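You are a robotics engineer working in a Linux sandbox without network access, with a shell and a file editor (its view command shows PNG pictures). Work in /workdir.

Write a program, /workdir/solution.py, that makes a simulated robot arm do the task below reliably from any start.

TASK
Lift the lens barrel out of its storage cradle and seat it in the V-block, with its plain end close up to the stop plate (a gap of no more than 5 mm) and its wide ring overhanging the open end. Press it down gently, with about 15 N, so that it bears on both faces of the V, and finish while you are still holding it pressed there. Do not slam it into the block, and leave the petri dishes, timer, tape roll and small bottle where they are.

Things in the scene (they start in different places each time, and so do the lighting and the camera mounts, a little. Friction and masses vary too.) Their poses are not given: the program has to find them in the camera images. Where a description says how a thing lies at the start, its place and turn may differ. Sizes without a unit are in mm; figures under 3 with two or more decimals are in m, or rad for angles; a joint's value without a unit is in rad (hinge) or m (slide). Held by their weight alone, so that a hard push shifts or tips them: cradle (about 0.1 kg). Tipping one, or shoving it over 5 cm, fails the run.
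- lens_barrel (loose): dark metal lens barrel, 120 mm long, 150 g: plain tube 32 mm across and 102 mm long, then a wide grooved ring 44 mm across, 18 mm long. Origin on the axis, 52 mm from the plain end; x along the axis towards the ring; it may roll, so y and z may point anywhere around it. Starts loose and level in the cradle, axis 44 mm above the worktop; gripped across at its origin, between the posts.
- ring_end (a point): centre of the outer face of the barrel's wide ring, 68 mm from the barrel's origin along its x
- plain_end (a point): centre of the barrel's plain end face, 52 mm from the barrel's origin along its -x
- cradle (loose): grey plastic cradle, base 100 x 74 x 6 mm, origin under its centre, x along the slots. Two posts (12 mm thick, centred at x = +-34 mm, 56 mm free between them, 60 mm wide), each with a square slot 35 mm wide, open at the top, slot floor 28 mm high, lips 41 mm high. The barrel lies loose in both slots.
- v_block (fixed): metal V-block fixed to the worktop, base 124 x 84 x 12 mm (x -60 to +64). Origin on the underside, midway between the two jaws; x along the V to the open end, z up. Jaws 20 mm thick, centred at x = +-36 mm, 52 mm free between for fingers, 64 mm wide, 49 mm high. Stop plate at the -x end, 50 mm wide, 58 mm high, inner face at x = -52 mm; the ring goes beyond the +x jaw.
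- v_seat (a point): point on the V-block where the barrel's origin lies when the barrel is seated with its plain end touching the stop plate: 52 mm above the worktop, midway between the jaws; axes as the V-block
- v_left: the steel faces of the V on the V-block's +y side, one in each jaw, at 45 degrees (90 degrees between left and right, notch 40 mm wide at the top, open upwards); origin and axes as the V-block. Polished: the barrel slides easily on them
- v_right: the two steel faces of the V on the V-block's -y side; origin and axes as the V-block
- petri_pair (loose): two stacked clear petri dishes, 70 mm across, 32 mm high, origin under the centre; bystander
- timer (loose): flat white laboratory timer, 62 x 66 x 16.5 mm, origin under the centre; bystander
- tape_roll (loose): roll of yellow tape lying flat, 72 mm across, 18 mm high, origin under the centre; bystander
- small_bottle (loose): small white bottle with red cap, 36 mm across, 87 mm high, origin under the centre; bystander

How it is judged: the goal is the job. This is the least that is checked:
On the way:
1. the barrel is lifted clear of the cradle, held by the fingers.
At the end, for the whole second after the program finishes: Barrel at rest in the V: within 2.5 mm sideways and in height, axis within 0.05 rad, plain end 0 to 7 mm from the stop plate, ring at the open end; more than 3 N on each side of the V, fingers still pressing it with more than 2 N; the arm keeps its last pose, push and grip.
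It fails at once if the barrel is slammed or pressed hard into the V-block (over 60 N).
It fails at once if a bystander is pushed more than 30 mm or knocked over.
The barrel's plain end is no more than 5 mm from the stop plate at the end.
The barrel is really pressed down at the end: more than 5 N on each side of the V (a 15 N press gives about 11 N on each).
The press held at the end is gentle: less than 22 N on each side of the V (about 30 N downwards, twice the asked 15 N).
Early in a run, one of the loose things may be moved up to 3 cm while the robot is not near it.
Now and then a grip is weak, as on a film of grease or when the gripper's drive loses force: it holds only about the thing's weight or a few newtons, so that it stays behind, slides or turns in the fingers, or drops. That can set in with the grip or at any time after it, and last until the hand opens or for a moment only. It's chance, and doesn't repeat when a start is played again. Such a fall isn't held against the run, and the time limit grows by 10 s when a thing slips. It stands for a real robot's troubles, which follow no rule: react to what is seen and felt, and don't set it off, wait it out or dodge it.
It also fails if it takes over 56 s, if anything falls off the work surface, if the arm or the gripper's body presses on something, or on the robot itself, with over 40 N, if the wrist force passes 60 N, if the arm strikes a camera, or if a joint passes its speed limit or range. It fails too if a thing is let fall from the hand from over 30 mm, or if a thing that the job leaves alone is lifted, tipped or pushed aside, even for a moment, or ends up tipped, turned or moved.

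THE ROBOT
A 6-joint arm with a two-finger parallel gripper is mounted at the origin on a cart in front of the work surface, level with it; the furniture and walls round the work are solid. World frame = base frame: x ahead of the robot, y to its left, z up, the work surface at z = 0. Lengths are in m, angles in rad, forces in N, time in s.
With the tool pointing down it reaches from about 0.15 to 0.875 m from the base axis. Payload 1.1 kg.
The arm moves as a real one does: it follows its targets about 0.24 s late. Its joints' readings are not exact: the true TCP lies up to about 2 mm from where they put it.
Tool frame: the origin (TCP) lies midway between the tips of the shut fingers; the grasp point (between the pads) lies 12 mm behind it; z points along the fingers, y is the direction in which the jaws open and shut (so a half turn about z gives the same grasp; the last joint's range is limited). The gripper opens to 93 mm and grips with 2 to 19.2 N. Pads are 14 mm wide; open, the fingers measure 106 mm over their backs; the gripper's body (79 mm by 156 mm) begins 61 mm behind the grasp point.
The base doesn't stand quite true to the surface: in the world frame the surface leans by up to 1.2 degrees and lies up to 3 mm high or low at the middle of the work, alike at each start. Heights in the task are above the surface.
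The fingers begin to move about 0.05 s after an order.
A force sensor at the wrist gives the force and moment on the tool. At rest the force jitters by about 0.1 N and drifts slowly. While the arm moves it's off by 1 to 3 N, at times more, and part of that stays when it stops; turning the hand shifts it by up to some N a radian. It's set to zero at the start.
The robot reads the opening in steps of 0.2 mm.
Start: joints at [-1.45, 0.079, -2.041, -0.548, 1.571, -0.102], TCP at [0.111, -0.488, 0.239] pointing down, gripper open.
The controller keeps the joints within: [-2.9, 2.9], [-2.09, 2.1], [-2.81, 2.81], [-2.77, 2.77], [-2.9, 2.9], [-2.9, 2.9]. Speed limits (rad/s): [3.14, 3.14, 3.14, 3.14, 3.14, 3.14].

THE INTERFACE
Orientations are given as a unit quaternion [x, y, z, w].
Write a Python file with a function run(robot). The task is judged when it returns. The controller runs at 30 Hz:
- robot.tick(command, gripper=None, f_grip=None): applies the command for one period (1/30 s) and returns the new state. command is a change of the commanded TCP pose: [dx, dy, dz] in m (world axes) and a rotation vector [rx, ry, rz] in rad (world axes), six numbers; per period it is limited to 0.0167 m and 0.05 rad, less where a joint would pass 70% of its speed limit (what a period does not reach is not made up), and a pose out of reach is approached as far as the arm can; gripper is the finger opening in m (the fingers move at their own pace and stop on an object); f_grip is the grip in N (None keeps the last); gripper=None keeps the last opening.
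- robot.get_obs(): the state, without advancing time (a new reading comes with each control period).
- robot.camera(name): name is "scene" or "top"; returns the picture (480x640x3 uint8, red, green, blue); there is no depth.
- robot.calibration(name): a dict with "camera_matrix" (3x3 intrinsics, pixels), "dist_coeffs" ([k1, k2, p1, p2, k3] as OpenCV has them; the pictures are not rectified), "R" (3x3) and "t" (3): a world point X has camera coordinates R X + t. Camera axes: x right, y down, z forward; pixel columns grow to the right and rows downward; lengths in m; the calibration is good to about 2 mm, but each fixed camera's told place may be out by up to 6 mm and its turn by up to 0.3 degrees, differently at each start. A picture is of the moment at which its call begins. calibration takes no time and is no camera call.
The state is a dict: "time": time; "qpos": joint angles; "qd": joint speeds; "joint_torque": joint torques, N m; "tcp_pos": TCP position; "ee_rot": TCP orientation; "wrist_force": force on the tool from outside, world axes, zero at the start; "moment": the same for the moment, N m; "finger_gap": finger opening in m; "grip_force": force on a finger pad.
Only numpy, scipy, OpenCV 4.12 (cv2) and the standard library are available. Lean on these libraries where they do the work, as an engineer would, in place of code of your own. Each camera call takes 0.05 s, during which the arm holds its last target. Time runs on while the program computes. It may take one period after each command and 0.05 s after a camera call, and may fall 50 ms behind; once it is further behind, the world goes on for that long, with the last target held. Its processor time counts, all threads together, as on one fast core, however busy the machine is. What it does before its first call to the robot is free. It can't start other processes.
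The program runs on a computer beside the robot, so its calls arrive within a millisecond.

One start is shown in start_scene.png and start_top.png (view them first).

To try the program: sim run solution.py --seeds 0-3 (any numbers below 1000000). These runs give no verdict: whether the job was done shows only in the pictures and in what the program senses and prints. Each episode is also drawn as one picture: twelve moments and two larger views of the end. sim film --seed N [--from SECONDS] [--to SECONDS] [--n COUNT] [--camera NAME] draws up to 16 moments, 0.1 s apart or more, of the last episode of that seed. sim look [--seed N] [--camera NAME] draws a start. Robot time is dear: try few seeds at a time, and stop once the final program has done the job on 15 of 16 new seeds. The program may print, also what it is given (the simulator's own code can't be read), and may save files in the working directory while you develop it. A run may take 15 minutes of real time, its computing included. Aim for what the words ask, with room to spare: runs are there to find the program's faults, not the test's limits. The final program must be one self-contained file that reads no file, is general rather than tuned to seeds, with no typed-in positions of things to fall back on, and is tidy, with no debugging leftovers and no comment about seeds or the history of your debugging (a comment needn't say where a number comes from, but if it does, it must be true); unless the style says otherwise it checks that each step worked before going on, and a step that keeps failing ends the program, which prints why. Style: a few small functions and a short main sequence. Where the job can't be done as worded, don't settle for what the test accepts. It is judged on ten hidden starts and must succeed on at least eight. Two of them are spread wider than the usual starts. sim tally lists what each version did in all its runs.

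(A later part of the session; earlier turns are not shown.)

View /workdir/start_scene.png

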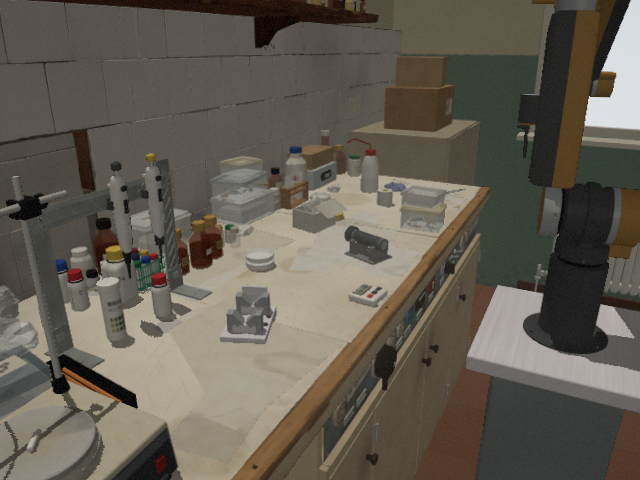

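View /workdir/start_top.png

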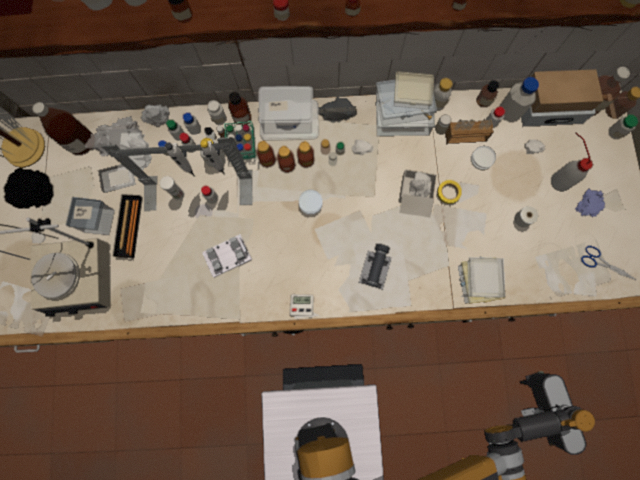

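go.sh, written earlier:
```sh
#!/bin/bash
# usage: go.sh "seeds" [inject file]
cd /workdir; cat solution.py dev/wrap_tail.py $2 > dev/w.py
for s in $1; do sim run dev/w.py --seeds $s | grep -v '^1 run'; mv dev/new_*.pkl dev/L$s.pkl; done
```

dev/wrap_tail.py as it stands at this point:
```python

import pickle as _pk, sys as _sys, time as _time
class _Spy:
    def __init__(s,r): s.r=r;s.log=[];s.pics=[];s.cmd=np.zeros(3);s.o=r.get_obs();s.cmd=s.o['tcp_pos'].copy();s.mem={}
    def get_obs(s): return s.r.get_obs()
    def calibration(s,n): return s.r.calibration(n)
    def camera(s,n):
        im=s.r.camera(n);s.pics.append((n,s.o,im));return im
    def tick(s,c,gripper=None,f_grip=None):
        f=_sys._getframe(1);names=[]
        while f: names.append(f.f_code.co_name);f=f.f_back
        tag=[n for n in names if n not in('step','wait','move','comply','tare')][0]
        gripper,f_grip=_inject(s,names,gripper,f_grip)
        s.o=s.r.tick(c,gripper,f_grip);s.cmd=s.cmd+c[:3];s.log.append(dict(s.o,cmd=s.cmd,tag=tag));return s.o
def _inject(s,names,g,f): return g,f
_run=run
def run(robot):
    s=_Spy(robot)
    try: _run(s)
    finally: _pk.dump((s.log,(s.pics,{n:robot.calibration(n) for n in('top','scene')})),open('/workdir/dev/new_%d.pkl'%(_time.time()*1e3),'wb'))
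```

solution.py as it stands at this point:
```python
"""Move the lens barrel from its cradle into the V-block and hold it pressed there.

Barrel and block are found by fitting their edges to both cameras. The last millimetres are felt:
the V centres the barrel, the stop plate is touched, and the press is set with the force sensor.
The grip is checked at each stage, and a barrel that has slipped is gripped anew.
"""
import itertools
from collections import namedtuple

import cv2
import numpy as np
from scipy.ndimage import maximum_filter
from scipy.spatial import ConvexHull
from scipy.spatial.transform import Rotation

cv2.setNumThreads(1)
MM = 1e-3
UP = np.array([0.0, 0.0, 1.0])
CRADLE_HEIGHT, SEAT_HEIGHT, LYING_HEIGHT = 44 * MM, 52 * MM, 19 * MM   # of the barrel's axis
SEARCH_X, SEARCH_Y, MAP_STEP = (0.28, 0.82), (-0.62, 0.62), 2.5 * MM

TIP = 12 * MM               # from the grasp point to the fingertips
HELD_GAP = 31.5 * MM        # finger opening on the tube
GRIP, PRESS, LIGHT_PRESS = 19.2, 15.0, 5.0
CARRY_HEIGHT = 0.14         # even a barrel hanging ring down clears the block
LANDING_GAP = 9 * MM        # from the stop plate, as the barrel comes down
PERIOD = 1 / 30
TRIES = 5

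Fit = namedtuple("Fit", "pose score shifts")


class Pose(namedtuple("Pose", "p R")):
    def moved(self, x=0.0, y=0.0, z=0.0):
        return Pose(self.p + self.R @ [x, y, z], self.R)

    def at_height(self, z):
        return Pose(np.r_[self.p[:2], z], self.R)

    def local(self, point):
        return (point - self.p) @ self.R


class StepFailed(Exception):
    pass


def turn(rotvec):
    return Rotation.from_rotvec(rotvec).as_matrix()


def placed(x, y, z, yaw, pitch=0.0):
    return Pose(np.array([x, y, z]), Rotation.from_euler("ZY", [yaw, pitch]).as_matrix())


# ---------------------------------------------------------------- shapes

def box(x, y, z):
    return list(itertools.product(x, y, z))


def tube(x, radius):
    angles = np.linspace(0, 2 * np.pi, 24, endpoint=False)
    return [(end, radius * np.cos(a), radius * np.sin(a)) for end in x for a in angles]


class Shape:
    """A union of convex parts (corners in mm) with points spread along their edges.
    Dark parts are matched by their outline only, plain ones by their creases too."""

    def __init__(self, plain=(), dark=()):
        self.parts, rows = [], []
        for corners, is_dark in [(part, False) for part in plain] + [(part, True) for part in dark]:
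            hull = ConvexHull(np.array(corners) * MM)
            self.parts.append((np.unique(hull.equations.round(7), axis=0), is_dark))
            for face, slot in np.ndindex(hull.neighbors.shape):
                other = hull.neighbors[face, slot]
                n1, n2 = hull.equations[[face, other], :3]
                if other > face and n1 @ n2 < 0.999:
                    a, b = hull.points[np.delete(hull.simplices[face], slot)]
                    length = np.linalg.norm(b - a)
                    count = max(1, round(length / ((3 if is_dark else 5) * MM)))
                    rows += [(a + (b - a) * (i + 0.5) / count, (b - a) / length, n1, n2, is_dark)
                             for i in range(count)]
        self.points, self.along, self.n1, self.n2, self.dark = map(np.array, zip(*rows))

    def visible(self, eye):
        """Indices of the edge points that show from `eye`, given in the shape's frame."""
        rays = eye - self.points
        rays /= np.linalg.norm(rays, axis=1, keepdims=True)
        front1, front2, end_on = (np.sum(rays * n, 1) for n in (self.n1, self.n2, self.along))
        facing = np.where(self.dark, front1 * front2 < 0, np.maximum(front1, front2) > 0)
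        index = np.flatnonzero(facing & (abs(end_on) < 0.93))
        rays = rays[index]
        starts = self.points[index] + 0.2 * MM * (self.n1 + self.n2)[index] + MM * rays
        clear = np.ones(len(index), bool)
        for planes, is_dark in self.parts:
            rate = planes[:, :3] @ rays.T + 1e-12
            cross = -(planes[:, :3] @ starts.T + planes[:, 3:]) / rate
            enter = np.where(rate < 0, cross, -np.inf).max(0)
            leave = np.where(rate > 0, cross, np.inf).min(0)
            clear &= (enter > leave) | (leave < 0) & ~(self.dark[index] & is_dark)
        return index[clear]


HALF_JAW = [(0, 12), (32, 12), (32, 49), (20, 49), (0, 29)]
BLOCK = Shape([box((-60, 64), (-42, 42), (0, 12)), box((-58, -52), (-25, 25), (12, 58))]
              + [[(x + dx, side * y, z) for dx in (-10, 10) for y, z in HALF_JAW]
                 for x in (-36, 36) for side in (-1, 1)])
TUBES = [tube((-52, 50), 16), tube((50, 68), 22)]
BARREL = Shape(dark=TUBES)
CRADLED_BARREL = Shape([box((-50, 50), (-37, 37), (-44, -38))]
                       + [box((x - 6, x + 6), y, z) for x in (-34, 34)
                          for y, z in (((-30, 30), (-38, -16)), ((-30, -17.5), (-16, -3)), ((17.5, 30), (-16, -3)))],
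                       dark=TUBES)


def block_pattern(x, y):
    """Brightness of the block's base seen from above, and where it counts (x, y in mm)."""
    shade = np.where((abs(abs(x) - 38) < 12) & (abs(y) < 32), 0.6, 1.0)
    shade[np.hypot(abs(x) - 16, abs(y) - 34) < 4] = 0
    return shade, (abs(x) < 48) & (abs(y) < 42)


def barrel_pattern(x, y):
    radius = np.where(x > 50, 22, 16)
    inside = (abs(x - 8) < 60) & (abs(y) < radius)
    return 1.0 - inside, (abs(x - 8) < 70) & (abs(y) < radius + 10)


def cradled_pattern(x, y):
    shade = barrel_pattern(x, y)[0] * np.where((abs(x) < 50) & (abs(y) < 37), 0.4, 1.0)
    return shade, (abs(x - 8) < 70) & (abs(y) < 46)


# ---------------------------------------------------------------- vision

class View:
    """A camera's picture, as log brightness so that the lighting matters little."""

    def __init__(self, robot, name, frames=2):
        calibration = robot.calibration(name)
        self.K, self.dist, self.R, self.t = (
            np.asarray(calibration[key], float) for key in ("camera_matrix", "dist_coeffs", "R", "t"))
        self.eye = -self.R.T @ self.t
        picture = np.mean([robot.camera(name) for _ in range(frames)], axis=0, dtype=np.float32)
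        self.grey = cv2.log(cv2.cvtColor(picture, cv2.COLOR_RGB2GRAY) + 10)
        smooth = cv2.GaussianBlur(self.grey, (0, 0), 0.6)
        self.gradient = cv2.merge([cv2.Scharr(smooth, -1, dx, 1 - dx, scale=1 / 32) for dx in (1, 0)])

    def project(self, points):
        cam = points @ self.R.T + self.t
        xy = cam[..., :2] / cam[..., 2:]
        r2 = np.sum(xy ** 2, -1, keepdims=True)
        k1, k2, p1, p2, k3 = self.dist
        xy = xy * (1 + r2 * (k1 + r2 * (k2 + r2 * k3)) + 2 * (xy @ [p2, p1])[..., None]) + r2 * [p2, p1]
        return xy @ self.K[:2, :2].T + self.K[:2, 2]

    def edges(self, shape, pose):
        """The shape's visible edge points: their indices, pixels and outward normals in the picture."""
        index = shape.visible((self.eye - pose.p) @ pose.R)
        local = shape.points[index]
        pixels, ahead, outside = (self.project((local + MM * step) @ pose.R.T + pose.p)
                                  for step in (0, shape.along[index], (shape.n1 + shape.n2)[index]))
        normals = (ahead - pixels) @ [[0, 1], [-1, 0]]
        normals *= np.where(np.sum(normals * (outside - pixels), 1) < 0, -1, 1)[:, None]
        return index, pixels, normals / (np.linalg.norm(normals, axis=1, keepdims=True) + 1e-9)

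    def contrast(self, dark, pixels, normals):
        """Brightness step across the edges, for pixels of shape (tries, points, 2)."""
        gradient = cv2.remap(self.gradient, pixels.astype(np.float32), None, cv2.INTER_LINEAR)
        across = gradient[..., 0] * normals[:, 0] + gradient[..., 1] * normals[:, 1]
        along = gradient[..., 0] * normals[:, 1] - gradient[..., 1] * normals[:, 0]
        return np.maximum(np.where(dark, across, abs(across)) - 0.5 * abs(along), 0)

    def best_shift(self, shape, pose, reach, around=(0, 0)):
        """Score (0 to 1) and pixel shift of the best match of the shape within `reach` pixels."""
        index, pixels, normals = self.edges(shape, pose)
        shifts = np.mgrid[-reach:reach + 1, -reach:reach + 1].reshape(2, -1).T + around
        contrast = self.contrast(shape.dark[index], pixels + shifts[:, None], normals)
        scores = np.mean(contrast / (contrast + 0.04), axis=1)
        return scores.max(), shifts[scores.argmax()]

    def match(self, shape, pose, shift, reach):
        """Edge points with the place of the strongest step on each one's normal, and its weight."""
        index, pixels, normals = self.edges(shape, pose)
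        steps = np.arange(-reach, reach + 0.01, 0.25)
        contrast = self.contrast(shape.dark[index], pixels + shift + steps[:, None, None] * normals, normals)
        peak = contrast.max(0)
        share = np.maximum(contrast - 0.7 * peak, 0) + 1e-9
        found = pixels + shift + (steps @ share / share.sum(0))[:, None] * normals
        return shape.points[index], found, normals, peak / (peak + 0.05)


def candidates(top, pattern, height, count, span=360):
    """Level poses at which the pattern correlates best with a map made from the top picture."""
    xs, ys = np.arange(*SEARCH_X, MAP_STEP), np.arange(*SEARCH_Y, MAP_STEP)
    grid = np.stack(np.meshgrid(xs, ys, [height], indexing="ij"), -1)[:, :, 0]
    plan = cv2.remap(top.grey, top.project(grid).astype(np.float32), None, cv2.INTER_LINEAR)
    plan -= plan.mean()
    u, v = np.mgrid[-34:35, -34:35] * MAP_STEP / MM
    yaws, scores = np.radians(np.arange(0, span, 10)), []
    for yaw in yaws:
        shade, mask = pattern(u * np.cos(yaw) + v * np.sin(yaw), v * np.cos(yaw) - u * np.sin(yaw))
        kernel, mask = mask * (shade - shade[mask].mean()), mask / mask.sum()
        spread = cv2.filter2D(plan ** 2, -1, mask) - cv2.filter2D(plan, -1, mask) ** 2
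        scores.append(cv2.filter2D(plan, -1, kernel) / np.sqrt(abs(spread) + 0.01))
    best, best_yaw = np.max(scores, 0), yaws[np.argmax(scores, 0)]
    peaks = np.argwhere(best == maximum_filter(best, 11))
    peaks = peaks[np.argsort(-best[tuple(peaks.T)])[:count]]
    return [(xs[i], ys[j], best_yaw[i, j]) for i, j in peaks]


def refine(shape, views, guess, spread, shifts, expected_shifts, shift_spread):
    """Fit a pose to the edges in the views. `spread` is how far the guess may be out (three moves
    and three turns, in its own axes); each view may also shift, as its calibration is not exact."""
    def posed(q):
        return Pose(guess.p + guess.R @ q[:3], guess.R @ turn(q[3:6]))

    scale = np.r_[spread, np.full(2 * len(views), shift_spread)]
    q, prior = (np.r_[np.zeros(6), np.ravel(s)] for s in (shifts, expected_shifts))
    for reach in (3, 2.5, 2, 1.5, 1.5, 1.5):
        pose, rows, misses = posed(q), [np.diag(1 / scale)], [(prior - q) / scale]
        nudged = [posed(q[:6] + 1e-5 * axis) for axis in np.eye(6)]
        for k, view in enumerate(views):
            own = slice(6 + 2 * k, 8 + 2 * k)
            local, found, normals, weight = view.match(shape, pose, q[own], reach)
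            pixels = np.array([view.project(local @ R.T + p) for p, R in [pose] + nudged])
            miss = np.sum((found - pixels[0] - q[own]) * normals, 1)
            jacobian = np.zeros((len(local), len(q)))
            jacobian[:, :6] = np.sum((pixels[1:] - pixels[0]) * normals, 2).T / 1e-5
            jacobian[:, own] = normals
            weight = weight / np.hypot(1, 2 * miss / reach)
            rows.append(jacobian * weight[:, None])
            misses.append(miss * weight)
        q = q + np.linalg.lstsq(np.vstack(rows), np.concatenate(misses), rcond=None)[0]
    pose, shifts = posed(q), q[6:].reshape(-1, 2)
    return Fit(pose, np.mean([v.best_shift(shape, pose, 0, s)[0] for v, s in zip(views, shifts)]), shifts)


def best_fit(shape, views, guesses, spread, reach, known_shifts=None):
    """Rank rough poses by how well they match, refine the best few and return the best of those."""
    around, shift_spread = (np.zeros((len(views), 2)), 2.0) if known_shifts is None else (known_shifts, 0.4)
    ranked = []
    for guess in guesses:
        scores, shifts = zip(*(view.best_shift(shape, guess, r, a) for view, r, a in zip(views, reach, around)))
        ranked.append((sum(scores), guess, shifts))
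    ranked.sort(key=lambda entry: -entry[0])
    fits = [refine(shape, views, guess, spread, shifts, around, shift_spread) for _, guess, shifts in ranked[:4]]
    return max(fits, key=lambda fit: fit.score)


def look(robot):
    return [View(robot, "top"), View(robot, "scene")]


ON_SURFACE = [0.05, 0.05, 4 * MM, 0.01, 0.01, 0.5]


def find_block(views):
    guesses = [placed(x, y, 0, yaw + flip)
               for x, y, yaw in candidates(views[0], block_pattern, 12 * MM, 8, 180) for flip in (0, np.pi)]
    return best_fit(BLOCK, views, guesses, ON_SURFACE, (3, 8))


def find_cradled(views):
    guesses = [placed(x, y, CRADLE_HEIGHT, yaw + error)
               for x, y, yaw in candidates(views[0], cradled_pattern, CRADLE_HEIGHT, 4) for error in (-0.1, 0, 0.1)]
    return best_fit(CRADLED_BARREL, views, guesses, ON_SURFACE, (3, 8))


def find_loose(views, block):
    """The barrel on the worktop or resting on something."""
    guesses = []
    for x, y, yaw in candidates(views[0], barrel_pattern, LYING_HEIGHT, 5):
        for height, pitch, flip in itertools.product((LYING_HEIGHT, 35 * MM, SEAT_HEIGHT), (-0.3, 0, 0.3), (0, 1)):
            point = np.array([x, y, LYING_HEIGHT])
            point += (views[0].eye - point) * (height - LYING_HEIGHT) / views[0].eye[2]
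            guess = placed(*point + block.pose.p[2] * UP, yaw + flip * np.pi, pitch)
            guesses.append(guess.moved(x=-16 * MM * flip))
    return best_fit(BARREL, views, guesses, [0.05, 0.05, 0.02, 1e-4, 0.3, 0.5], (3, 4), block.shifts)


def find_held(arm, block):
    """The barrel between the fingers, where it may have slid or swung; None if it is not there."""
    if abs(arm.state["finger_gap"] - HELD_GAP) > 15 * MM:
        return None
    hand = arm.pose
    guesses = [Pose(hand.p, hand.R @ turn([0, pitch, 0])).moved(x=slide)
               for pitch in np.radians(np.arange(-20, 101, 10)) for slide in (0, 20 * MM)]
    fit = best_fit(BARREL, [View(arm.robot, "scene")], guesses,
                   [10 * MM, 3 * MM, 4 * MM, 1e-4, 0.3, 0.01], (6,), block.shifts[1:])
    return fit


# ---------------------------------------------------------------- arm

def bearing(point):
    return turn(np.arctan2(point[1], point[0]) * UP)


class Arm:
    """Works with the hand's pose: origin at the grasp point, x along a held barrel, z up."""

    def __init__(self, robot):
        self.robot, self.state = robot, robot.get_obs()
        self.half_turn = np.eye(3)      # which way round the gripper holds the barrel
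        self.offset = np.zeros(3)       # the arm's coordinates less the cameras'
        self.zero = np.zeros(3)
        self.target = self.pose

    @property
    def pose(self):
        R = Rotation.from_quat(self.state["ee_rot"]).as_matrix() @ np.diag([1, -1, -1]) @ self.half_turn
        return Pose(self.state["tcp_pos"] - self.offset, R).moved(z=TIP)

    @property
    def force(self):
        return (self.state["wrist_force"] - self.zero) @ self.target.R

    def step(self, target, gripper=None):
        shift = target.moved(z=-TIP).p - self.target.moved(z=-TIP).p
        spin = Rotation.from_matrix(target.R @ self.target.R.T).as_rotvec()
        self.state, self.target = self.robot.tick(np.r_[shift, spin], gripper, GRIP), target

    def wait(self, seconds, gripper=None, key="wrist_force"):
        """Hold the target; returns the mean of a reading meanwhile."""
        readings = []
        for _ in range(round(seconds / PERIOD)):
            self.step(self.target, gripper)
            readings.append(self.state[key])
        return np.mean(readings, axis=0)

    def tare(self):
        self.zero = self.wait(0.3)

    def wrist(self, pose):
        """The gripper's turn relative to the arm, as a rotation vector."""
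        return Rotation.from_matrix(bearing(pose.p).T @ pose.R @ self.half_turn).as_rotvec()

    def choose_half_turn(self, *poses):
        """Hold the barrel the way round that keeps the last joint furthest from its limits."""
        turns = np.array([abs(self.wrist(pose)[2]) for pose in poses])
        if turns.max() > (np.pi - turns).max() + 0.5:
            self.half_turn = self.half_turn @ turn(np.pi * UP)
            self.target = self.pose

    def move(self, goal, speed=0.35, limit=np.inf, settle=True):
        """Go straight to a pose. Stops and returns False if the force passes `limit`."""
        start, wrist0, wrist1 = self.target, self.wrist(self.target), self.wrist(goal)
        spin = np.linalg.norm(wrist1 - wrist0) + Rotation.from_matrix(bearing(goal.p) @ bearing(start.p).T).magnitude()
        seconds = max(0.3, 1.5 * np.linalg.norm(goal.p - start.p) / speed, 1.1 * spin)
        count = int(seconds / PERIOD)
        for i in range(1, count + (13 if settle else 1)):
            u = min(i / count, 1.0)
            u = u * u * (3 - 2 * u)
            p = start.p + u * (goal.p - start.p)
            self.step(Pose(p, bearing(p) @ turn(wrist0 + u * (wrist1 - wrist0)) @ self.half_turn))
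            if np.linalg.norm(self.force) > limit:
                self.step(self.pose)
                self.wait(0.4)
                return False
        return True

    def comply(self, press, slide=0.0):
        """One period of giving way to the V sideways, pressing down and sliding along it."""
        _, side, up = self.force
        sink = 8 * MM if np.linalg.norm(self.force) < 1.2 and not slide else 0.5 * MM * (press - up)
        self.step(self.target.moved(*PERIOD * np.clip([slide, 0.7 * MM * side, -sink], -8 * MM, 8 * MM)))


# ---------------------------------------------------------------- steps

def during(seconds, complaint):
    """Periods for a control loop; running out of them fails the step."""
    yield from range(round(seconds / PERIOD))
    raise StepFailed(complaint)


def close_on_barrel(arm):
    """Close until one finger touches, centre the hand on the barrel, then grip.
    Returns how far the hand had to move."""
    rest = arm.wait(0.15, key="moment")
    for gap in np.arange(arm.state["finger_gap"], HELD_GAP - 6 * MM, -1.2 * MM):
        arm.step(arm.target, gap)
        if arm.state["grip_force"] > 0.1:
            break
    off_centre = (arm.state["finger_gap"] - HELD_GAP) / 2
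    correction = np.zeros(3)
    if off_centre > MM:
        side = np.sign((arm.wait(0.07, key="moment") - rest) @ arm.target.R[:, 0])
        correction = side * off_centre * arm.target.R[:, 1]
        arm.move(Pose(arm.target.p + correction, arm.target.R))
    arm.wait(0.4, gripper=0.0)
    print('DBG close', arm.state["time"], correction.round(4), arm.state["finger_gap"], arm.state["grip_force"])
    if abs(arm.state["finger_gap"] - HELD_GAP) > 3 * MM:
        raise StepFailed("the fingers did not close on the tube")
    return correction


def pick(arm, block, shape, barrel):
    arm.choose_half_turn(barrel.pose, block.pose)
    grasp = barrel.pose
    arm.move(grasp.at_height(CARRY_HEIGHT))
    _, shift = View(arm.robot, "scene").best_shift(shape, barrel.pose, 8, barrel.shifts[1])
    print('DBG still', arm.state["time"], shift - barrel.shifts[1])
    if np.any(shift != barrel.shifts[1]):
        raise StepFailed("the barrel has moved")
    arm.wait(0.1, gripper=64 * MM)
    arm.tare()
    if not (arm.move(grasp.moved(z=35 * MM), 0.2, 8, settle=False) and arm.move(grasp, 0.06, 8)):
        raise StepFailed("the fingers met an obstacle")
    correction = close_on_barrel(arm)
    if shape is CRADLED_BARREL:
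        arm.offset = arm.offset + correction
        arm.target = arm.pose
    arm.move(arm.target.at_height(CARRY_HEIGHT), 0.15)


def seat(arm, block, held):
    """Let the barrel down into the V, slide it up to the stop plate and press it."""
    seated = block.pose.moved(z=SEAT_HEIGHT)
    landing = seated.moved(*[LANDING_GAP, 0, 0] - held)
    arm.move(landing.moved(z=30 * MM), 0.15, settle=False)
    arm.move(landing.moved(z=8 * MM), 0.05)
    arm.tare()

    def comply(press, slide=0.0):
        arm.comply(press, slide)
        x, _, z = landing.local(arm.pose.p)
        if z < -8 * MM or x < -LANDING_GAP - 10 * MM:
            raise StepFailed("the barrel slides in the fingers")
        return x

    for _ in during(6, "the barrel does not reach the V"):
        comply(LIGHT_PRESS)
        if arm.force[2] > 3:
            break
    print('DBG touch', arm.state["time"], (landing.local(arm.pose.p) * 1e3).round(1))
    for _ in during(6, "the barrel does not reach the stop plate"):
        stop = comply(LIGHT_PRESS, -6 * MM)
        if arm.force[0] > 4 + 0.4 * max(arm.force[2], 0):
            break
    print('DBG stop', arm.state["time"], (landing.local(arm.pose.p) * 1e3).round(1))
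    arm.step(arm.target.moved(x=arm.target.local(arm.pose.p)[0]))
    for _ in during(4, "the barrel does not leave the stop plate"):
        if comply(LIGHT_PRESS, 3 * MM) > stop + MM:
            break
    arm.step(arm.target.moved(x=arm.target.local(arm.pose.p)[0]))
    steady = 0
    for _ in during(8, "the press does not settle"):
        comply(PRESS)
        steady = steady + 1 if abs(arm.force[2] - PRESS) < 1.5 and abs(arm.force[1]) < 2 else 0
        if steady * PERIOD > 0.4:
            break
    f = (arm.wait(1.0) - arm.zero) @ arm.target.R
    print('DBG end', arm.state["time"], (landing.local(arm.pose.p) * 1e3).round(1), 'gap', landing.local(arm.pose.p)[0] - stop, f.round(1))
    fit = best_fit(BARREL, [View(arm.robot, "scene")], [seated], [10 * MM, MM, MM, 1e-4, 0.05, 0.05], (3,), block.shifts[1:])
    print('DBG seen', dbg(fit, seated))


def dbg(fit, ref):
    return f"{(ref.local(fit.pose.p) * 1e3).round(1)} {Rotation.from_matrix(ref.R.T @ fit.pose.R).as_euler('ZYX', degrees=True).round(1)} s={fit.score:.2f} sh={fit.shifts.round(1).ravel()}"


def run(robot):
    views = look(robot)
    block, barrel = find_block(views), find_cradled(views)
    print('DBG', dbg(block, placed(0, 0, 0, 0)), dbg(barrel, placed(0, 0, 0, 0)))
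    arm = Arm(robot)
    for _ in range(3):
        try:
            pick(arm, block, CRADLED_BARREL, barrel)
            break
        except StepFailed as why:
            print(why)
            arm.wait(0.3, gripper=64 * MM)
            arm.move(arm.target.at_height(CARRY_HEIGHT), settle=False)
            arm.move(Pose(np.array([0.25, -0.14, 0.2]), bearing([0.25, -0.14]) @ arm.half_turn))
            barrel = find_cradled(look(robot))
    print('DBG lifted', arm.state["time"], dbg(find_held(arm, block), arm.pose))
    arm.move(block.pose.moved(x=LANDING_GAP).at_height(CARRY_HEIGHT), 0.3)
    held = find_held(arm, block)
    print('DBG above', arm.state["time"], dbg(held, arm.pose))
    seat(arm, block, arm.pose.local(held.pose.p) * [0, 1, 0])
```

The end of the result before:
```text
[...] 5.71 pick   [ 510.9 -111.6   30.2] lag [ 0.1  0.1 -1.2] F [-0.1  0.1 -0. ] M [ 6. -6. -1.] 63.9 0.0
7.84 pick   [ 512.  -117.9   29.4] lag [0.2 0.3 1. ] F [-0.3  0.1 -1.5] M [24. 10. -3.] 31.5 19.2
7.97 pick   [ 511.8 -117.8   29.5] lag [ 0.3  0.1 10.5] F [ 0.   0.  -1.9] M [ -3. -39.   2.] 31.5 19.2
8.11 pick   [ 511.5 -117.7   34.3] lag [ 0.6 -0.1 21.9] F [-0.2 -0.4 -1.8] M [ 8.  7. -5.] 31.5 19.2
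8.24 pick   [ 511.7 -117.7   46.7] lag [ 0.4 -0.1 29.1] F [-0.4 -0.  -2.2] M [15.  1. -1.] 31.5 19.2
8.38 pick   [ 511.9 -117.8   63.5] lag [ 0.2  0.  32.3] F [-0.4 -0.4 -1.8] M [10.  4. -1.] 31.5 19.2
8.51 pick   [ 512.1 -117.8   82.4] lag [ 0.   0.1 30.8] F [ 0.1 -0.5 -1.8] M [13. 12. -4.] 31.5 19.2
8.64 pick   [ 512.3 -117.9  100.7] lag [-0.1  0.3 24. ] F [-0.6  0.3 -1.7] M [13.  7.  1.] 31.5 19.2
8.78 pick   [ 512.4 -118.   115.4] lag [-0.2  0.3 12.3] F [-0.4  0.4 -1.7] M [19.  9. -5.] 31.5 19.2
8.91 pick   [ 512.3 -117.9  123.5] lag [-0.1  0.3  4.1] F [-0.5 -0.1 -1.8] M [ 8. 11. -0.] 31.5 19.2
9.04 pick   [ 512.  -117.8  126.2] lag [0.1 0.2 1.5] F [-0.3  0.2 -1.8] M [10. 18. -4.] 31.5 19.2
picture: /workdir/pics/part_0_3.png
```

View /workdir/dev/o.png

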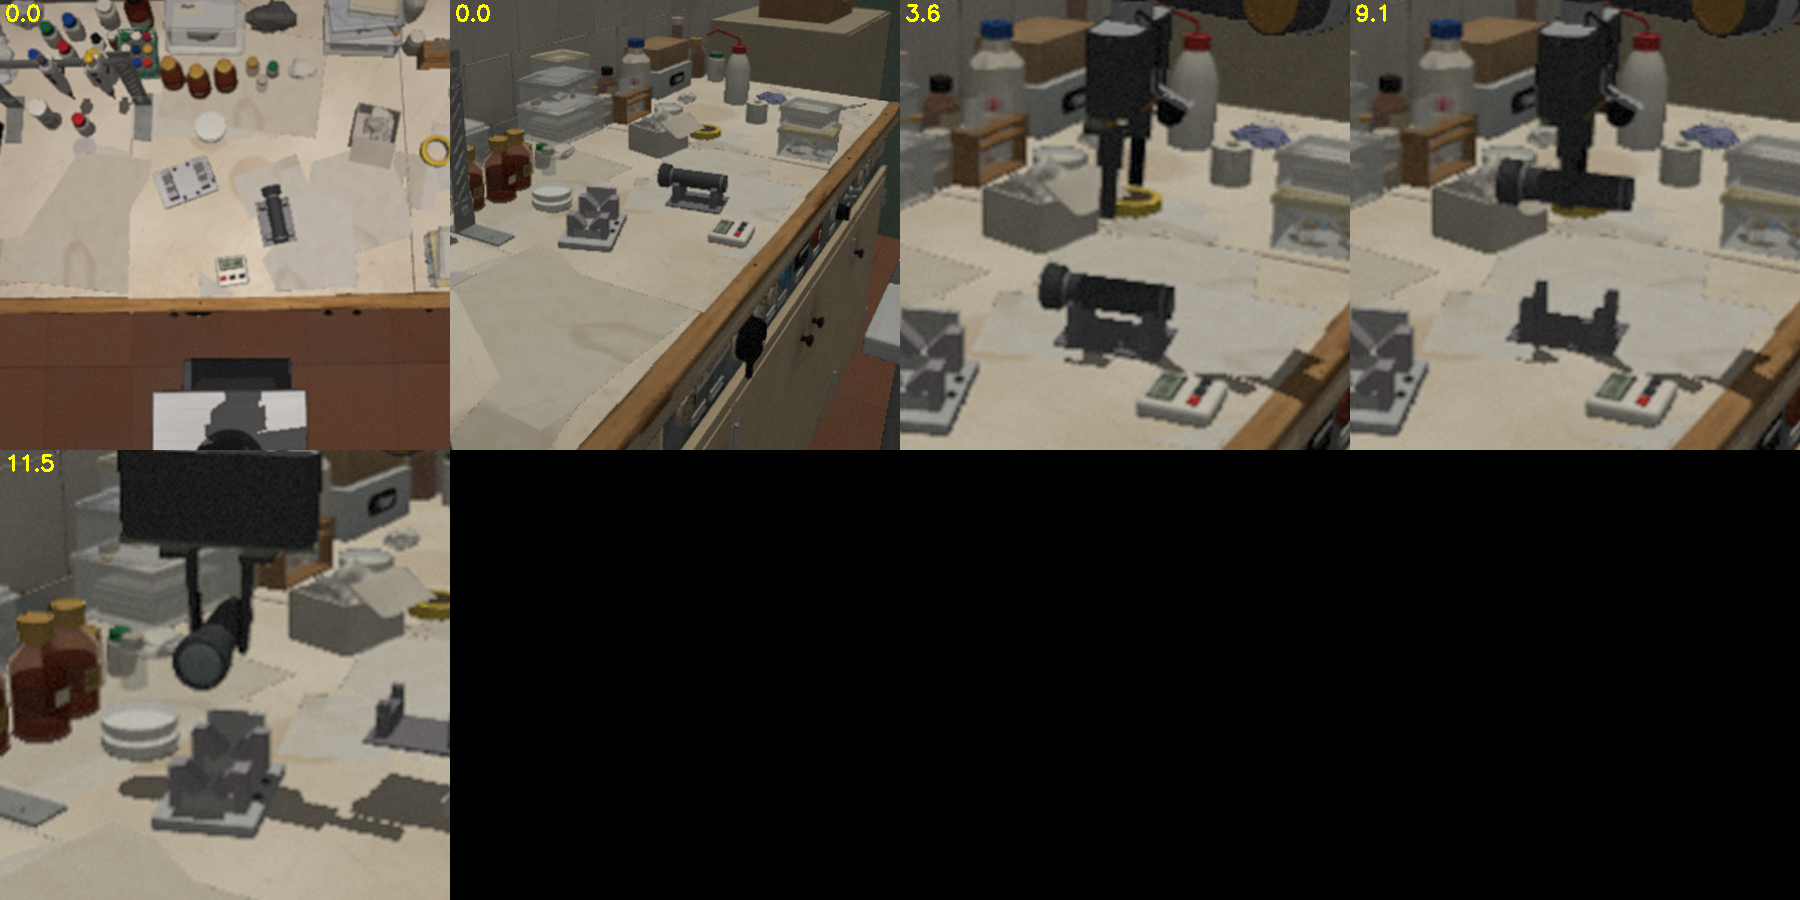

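```bash
cd /workdir; python3 - <<'E'
s=open('solution.py').read()
a=s.index('def find_held');b=s.index('# ---------------------------------------------------------------- arm')
s=s[:a]+'''def find_anywhere(views, block):
    """The barrel's fit, and the shape that was fitted: with the cradle if it lies in it."""
    cradled, loose = find_cradled(views), find_loose(views, block)
    print('DBG anywhere', score(BARREL, views, cradled.pose, cradled.shifts), dbg(cradled), dbg(loose))
    if score(BARREL, views, cradled.pose, cradled.shifts) > loose.score - 0.1:
        return cradled, CRADLED_BARREL
    return loose, BARREL


def find_held(arm, block):
    """The barrel's pose relative to the hand, in which it may have slid or swung."""
    require(arm.holding, "the barrel is not between the fingers")
    hand = arm.pose
    guesses = [Pose(hand.p, hand.R @ turn([0, pitch, 0])).moved(x=slide)
               for pitch in np.radians(np.arange(-20, 101, 10)) for slide in (0, 20 * MM)]
    fit = best_fit(BARREL, [View(arm.robot, "scene")], guesses,
                   [10 * MM, 3 * MM, 4 * MM, 1e-4, 0.3, 0.01], (6,), block.shifts[1:])
    print('DBG held', arm.state["time"], dbg(fit, hand))
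    return Pose(hand.local(fit.pose.p), hand.R.T @ fit.pose.R)


def gap_in_v(robot, block):
    """The gap between barrel and stop plate as the scene camera sees it; None if it is not in the V."""
    seated = block.pose.moved(z=SEAT_HEIGHT)
    guesses = [seated.moved(x=gap * MM) for gap in range(0, 37, 4)]
    fit = best_fit(BARREL, [View(robot, "scene")], guesses,
                   [20 * MM, MM, MM, 1e-4, 0.1, 0.05], (1,), block.shifts[1:])
    print('DBG in v', dbg(fit, seated))
    if fit.score < MIN_SCORE or fit.pose.R[:, 0] @ seated.R[:, 0] < np.cos(0.12):
        return None
    return seated.local(fit.pose.p)[0]


def drift(robot, shape, fit):
    """How many pixels a fitted thing has moved in the scene camera since."""
    view = View(robot, "scene")
    _, shift = view.best_shift(shape, fit.pose, 12, fit.shifts[1])
    now = refine(shape, [view], fit.pose, np.full(6, 1e-6), [shift], [shift], 5.0)
    print('DBG drift', now.shifts[0] - fit.shifts[1])
    return np.linalg.norm(now.shifts[0] - fit.shifts[1])


'''+s[b:]
s=s.replace('''Fit(pose, np.mean([v.best_shift(shape, pose, 0, s)[0] for v, s in zip(views, shifts)]), shifts)''','Fit(pose, score(shape, views, pose, shifts), shifts)')
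s=s.replace('''def refine(''','''def score(shape, views, pose, shifts):
    return np.mean([view.best_shift(shape, pose, 0, shift)[0] for view, shift in zip(views, shifts)])


def refine(''')
s=s.replace('''class StepFailed(Exception):
    pass
''','''class StepFailed(Exception):
    pass


def require(condition, complaint):
    if not condition:
        raise StepFailed(complaint)
''')
s=s.replace('''        return (point - self.p) @ self.R
''','''        return (point - self.p) @ self.R

    @property
    def pitch(self):
        """Positive when x points downwards."""
        return np.arctan2(-self.R[2, 0], self.R[2, 2])
''')
s=s.replace("TRIES = 5\n","TRIES = 6\nMIN_SCORE = 0.42\nOPEN_GAP = 60 * MM\nFINGER_ROOM = 14 * MM       # how far from the block's middle the fingers may go along the V\nLOOKOUT = np.array([0.25, -0.14, 0.2])      # here the arm hides nothing from the cameras\n")
s=s.replace('''    def step(self, target''','''    @property
    def holding(self):
        return abs(self.state["finger_gap"] - HELD_GAP) < 3 * MM

    def step(self, target''')
s=s.replace('''    def wrist(self''','''    def recalibrate(self, error):
        """Take it that in the cameras' coordinates the hand is at its reading less `error`."""
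        self.offset = self.offset + error
        self.target = Pose(self.target.p - error, self.target.R)

    def wrist(self''')
a=s.index('    def comply(self')
s=s[:a]+'''    def comply(self, press, slide=0.0):
        """One period of giving way to the V sideways, pressing down and sliding along it."""
        _, side, up = self.force
        free = np.linalg.norm(self.force) < 1.2 and not slide
        sink = 8 * MM if free else 0.6 * MM * (press - up - 0.5 * abs(side))
        self.step(self.target.moved(*PERIOD * np.clip([slide, 0.9 * MM * side, -sink], -8 * MM, 8 * MM)))

    def stop_sliding(self):
        self.step(self.target.moved(x=self.target.local(self.pose.p)[0]))


# ---------------------------------------------------------------- steps

def close_on_barrel(arm):
    """Close until one finger touches, centre the hand on the barrel, then grip.
    Returns how far the hand had to move."""
    rest = arm.wait(0.15, key="moment")
    correction = np.zeros(3)
    for gap in np.arange(arm.state["finger_gap"], HELD_GAP, -MM):
        arm.step(arm.target, gap)
        push = (arm.state["moment"] - rest) @ arm.target.R[:, 0]
        if arm.state["grip_force"] > 0.1 and abs(push) > 0.03:
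            correction = np.sign(push) * (arm.state["finger_gap"] - HELD_GAP) / 2 * arm.target.R[:, 1]
            break
    if np.linalg.norm(correction) > MM:
        arm.move(Pose(arm.target.p + correction, arm.target.R))
    arm.wait(0.4, gripper=0.0)
    print('DBG close', arm.state["time"], (correction*1e3).round(1), arm.state["finger_gap"], arm.state["grip_force"])
    require(arm.holding, "the fingers did not close on the tube")
    return correction


def pick(arm, block, barrel, shape, allowed_drift):
    require(barrel.score > MIN_SCORE, "the barrel is not to be seen")
    arm.choose_half_turn(barrel.pose, block.pose)
    arm.move(barrel.pose.at_height(CARRY_HEIGHT))
    require(drift(arm.robot, shape, barrel) < allowed_drift, "the barrel has moved")
    arm.tare(OPEN_GAP)
    require(arm.move(barrel.pose.moved(z=35 * MM), 0.2, 8, settle=False) and arm.move(barrel.pose, 0.06, 8),
            "the fingers met an obstacle")
    correction = close_on_barrel(arm)
    if shape is CRADLED_BARREL:
        arm.recalibrate(correction)
    grasp = arm.target
    arm.move(grasp.moved(z=20 * MM), 0.06)
    if not arm.holding or not well_held(find_held(arm, block)):
        arm.move(grasp.moved(z=MM), 0.05, 10)
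        arm.wait(0.4, OPEN_GAP)
        raise StepFailed("the barrel did not come up level with the hand")


def well_held(held):
    return abs(held.pitch) < 0.2 and abs(held.p[0]) < 15 * MM and abs(held.p[2]) < 9 * MM


def bring(arm, block, gap):
    """Carry the barrel to just above the V, or lay it into the V and grip anew if it has slipped."""
    landing = block.pose.moved(x=gap, z=SEAT_HEIGHT)
    arm.move(arm.target.at_height(CARRY_HEIGHT), 0.2, settle=False)
    arm.move(landing.at_height(CARRY_HEIGHT), 0.3)
    held = find_held(arm, block)
    if well_held(held):
        arm.recalibrate(-held.p[1] * landing.R[:, 1])
        arm.move(landing.moved(z=28 * MM), 0.12)
        held = find_held(arm, block)
    if well_held(held):
        arm.tare()
        require(arm.move(landing.moved(z=7 * MM), 0.035, 4), "the barrel met an obstacle above the V")
    else:
        print("The barrel has slipped in the fingers; laying it into the V.")
        lay_down(arm, block, held)
        regrip(arm, block)


def lay_down(arm, block, held):
    """Lower the hanging ring beyond the outer jaw and draw the barrel over that jaw, which levels it."""
    slid = max(0.0, held.p @ held.R[:, 0])
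    cos, sin = np.cos(held.pitch), np.sin(held.pitch)
    end = max(LANDING_GAP - slid, -FINGER_ROOM / 2)
    start = block.pose.moved(x=max(end, 54 * MM - (50 * MM + slid) * cos + 22 * MM * sin),
                             z=max(70 * MM, 18 * MM + (68 * MM + slid) * sin + 22 * MM * abs(cos)))
    arm.move(arm.target.at_height(CARRY_HEIGHT), 0.15, settle=False)
    arm.move(start.at_height(CARRY_HEIGHT), 0.15)
    arm.tare()
    for goal, speed in ((start, 0.08), (block.pose.moved(x=end + 3 * MM, z=70 * MM), 0.06),
                        (block.pose.moved(x=end, z=SEAT_HEIGHT + MM), 0.03)):
        if not arm.move(goal, speed, 12, settle=False):
            break
    arm.wait(0.3)


def regrip(arm, block):
    """Let the barrel settle in the V and grip it again, as near its origin as the jaws allow."""
    arm.wait(0.5, OPEN_GAP)
    gap = gap_in_v(arm.robot, block)
    require(gap is not None, "the barrel does not lie in the V")
    arm.tare()
    require(arm.move(block.pose.moved(x=np.clip(gap, 0, LANDING_GAP), z=SEAT_HEIGHT), 0.04, 8),
            "the fingers met the block")
    close_on_barrel(arm)
    arm.zero = arm.zero - WEIGHT * UP


def comply_until(arm, seated, done, press, slide=0.0, lowest=-9 * MM):
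    """Press and slide the barrel in the V until `done()`; returns the hand's place relative to the seat."""
    for _ in range(round(7 / PERIOD)):
        arm.comply(press, slide)
        place = seated.local(arm.pose.p)
        require(arm.holding and place[0] > -FINGER_ROOM and place[2] > lowest, "the barrel slides in the fingers")
        if done():
            print('DBG comply', arm.state["time"], (place * 1e3).round(1), arm.force.round(1))
            return place
    raise StepFailed("the barrel does not settle in the V")


def seat(arm, block):
    """Let the barrel down into the V, touch the stop plate, back off a little and press."""
    seated = block.pose.moved(z=SEAT_HEIGHT)
    recent = deque([np.zeros(3)], maxlen=12)

    def pressed():
        recent.append(arm.force)
        return np.all(abs(np.array(recent)[:, 1:] - [0, PRESS]) < [2.0, 1.5])

    comply_until(arm, seated, lambda: arm.force[2] > 3, LIGHT_PRESS)
    stop = comply_until(arm, seated, lambda: arm.force[0] > 4 + 0.4 * max(arm.force[2], 0), LIGHT_PRESS, -6 * MM)
    arm.stop_sliding()
    rest = comply_until(arm, seated, lambda: seated.local(arm.pose.p)[0] > stop[0] + 0.8 * MM, LIGHT_PRESS, 3 * MM)
    arm.stop_sliding()
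    comply_until(arm, seated, pressed, PRESS, lowest=rest[2] - 4 * MM)
    gap = gap_in_v(arm.robot, block)
    require(gap is not None and gap < 6 * MM, "the barrel is not seen seated at the stop plate")
    arm.wait(0.3)
    _, side, press = (arm.wait(0.15) - arm.zero) @ seated.R
    gap = seated.local(arm.pose.p)[0] - stop[0]
    require(abs(press - PRESS) < 3 and abs(side) < 3.5 and gap < 4.5 * MM, "the seating did not hold")
    print(f"Seated {gap / MM:.1f} mm from the stop plate, pressed with {press:.1f} N ({side:.1f} N sideways).")


def withdraw(arm):
    arm.wait(0.3, OPEN_GAP)
    arm.move(arm.target.at_height(CARRY_HEIGHT), 0.2, settle=False)
    arm.move(Pose(LOOKOUT, bearing(LOOKOUT) @ arm.half_turn))


def dbg(fit, ref=placed(0, 0, 0, 0)):
    return f"{(ref.local(fit.pose.p) * 1e3).round(1)} {Rotation.from_matrix(ref.R.T @ fit.pose.R).as_euler('ZYX', degrees=True).round(1)} s={fit.score:.2f} sh={fit.shifts.round(1).ravel()}"


def run(robot):
    views = look(robot)
    block, barrel = find_block(views), find_cradled(views)
    print('DBG', dbg(block), dbg(barrel))
    if block.score < MIN_SCORE:
        print("Giving up: the V-block is not to be seen.")
        return
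    arm, gap = Arm(robot), LANDING_GAP
    for attempt in range(TRIES):
        try:
            if attempt == 0:
                pick(arm, block, barrel, CRADLED_BARREL, 0.7)
                bring(arm, block, gap)
            elif np.linalg.norm(block.pose.local(arm.pose.p) - SEAT_HEIGHT * UP) < 25 * MM and gap_in_v(robot, block) is not None:
                regrip(arm, block)
            elif arm.holding:
                bring(arm, block, FINGER_ROOM)
            else:
                withdraw(arm)
                pick(arm, block, *find_anywhere(look(robot), block), 2.0)
                bring(arm, block, gap)
            seat(arm, block)
            return
        except StepFailed as why:
            print(f"Try {attempt + 1} failed at {arm.state['time']:.1f} s: {why}.")
    print("Giving up.")
'''
s=s.replace('''    def tare(self):
        self.zero = self.wait(0.3)''','''    def tare(self, gripper=None):
        self.zero = self.wait(0.3, gripper)''')
s=s.replace("from collections import namedtuple","from collections import deque, namedtuple").replace("GRIP, PRESS, LIGHT_PRESS = 19.2, 15.0, 5.0","GRIP, PRESS, LIGHT_PRESS, WEIGHT = 19.2, 15.0, 6.0, 1.5")
open('solution.py','w').write(s)
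E
sed -i "s/'comply','tare'/'comply','tare','comply_until','stop_sliding'/" dev/wrap_tail.py
dev/go.sh "3 5 4 6 7"
```

```text
seed 3: ran (36.25 s, 0.98 s of it while the program computed)
  peaks (forces smoothed over 0.04 s; joint_speed as a share of its limit): {'wrist_N': 17.83, 'joint_speed': 0.33}
  printed:
    DBG [600.5  85.6  -1.5] [ 1.101e+02 -1.000e-01  1.000e-01] s=0.62 sh=[ 0.7  1.5 -1.1  1.2] [ 510.9 -111.5   41.1] [10.9  0.1 -0.2] s=0.68 sh=[-0.5  1.1 -0.9 -0. ]
    DBG drift [-0.15039557  0.20092949]
    DBG close 8.1167 [-0.8  4.4 -0. ] 0.03149 19.19667273759842
    DBG held 8.9833 [ 1.8 -3.2  1.5] [0.  4.2 0. ] s=0.82 sh=[-1.   1.1]
    DBG held 11.95 [-4.1 -3.5  0.7] [0.3 2.6 0. ] s=0.77 sh=[-1.3  1.1]
    DBG held 13.2167 [1.1 1.3 2. ] [0.2 3.1 0. ] s=0.73 sh=[-1.1  1.1]
    DBG comply 16.95 [ 8.4 -1.2 -1.1] [0.3 0.3 3.7]
    DBG comply 18.8833 [ 1.2 -1.2 -1.2] [8.2 4.1 9.7]
    DBG comply 19.85 [ 2.3 -0.8 -0.7] [-0.7 -1.6  1.4]
    Try 1 failed at 26.9 s: the barrel does not settle in the V.
    DBG in v [ 2.5 -0.4  0.1] [ 0.2 -1.  -0. ] s=0.72 sh=[-1.2  1.1]
    DBG in v [ 2.4 -0.6  0.2] [ 0.3 -1.  -0. ] s=0.81 sh=[-1.3  1.1]
    DBG close 30.0833 [0. 0. 0.] 0.03149 19.192800521850586
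    DBG comply 30.7167 [ 2.2 -1.1  0.6] [ 0.7 -1.6  3.3]
    DBG comply 31.55 [ 0.9 -1.   0.6] [ 5.6 -5.   3.9]
    DBG comply 32.55 [ 1.7 -1.2  0.5] [-1.8  6.3  7.9]
    DBG comply 34.4167 [ 1.8 -1.1  0.5] [ 1.4 -1.1 14.1]
    DBG in v [ 1.4 -0.3  0.1] [ 0.  -0.7 -0. ] s=0.71 sh=[-1.2  1.1]
    Seated 0.9 mm from the stop plate, pressed with 14.3 N (-0.8 N sideways).
seed 3 drawn, picture: /workdir/pics/film_14_3.png
seed 5: ran (21.77 s, 0.84 s of it while the program computed)
  peaks (forces smoothed over 0.04 s; joint_speed as a share of its limit): {'wrist_N': 12.87, 'joint_speed': 0.22}
  printed:
    DBG [633.1 192.5  -3.5] [79.6  0.1  0.2] s=0.60 sh=[-0.8  2.5 -1.3  0.8] [ 463.4 -302.    42.3] [-39.9  -0.1   0.1] s=0.67 sh=[-0.5  1.9 -1.  -0.3]
    DBG drift [-0.19875536 -0.14214294]
    DBG close 6.8417 [0. 0. 0.] 0.03149 19.177498519420624
    DBG held 7.7417 [ 8.5 -3.5 -0.1] [-0.2  1.1 -0. ] s=0.73 sh=[-1.1  0.8]
    DBG held 11.4417 [-2.6 -2.3  2.6] [0.3 2.1 0. ] s=0.59 sh=[-1.4  0.8]
    DBG held 12.7083 [-7.9 -2.9  1.9] [0.3 0.7 0. ] s=0.66 sh=[-1.4  0.8]
    DBG comply 14.775 [ 8.9 -0.1  6.1] [-1.   3.8  4.5]
    DBG comply 15.375 [8.3 2.2 4. ] [ 4.5 -0.2  0.7]
    DBG comply 16.4083 [9.3 2.6 3.5] [-0.4  0.9  1. ]
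    DBG comply 19.9417 [9.6 5.6 0.4] [-1.2  0.5 14.5]
    DBG in v [-0.5 -0.2 -0. ] [1.  0.4 0. ] s=0.67 sh=[-1.4  0.8]
    Seated 1.3 mm from the stop plate, pressed with 14.0 N (-0.0 N sideways).
seed 5 drawn, picture: /workdir/pics/film_15_5.png
seed 4: ran (22.75 s, 0.85 s of it while the program computed)
  peaks (forces smoothed over 0.04 s; joint_speed as a share of its limit): {'wrist_N': 12.73, 'joint_speed': 0.23}
  printed:
    DBG [432.8 194.1  -1.8] [93.6 -0.2  0.2] s=0.60 sh=[-1.1  2.4 -1.2  0.5] [ 470.6 -226.7   41.2] [17.6 -0.   0.1] s=0.67 sh=[-1.5  2.4 -1.1 -0.8]
    DBG drift [-0.05330194  0.05626129]
    DBG close 7.6833 [-0.6  1.8  0. ] 0.03149 19.198612868785858
    DBG held 8.55 [ 0.8 -1.8  3.1] [0.1 0.9 0. ] s=0.82 sh=[-1.1  0.4]
    DBG held 11.75 [-6.9 -2.8 -0.6] [0.2 0.3 0. ] s=0.74 sh=[-1.2  0.5]
    DBG held 13.0167 [-7.8 -0.1 -1.9] [0.2 0.9 0. ] s=0.70 sh=[-1.2  0.6]
    DBG comply 15.85 [ 9.  -0.7  0.9] [-0.3 -2.4  3.6]
    DBG comply 17.7833 [ 0.5 -3.3 -1.6] [6.3 1.1 3.2]
    DBG comply 18.75 [ 1.4 -3.3 -1.6] [-2.6  4.1  7.9]
    DBG comply 20.9167 [ 2.  -3.3 -1.7] [-0.8  0.7 13.6]
    DBG in v [ 1.2 -0.2  0. ] [0.2 0.2 0. ] s=0.69 sh=[-1.2  0.5]
    Seated 1.5 mm from the stop plate, pressed with 13.0 N (-0.0 N sideways).
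seed 4 drawn, picture: /workdir/pics/film_16_4.png
seed 6: ran (25.67 s, 1.07 s of it while the program computed)
  peaks (forces smoothed over 0.04 s; joint_speed as a share of its limit): {'wrist_N': 18.0, 'joint_speed': 0.22}
  printed:
    DBG [480.9 286.1  -2.1] [84.2 -0.   0.1] s=0.55 sh=[-0.5  2.1 -0.8  0.4] [ 564.  -203.2   42.5] [13.9 -0.   0.1] s=0.65 sh=[-0.5  1.1 -1.  -0. ]
    DBG drift [-0.00443351  0.02543346]
    DBG close 8.175 [-0.9  3.8  0. ] 0.03149 19.18113023042679
    DBG held 9.0417 [ 1.8 -1.4  1. ] [ 0.1 -0.1  0. ] s=0.76 sh=[-0.8  0.3]
    DBG held 12.6083 [-1.9 -4.4  0.8] [ 0.2  0.  -0. ] s=0.74 sh=[-0.9  0.4]
    DBG held 13.875 [-5.  -2.6 -2.2] [ 0.   0.3 -0. ] s=0.72 sh=[-0.9  0.4]
    DBG comply 16.5417 [8.9 0.  1.4] [-1.   3.1  3.9]
    DBG comply 18.2083 [1.7 0.7 0.9] [ 6.1 -2.6  2.6]
    DBG comply 19.575 [2.6 0.8 1. ] [-0.8 -3.2  4.2]
    DBG comply 23.8417 [3.3 0.6 0.6] [-1.5  0.8 15. ]
    DBG in v [ 0.1 -0.3  0. ] [ 0.8 -0.1 -0. ] s=0.71 sh=[-0.9  0.4]
    Seated 1.6 mm from the stop plate, pressed with 14.7 N (0.1 N sideways).
seed 6 drawn, picture: /workdir/pics/film_17_6.png
seed 7: ran (23.35 s, 0.98 s of it while the program computed)
  peaks (forces smoothed over 0.04 s; joint_speed as a share of its limit): {'wrist_N': 15.86, 'joint_speed': 0.22}
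  printed:
    DBG [416.8 326.8  -4.8] [76.9 -0.1  0.2] s=0.63 sh=[-1.1 -0.1  0.5  1.8] [ 546.9 -254.8   39.4] [ 6.7 -0.1  0.1] s=0.64 sh=[-1.  -1.1  1.4  1.5]
    DBG drift [ 0.04112377 -0.09379652]
    DBG close 7.3833 [0. 0. 0.] 0.03149 19.159675240516663
    DBG held 8.25 [-0.2 -2.   1.2] [-0.   1.2 -0. ] s=0.78 sh=[0.6 1.7]
    DBG held 12.35 [-3.4 -2.8 -2.2] [-0. -0.  0.] s=0.76 sh=[0.5 1.8]
    DBG held 13.65 [-4.3 -1.1 -3.7] [-0.2  0.5  0. ] s=0.72 sh=[0.5 1.8]
    DBG comply 16.15 [ 9.  -0.5  3.1] [ 0.1 -2.   3.4]
    DBG comply 17.85 [ 0.  -2.9  1.3] [4.9 0.6 0.5]
    DBG comply 18.9833 [ 1.1 -2.9  1. ] [-0.8 -0.   3. ]
    DBG comply 21.5167 [ 2.8 -3.   0.5] [-2.5  0.3 14.3]
    DBG in v [ 1.4 -0.3 -0.2] [0.9 0.2 0. ] s=0.69 sh=[0.5 1.8]
    Seated 2.8 mm from the stop plate, pressed with 14.1 N (-0.4 N sideways).
seed 7 drawn, picture: /workdir/pics/film_18_7.png
```

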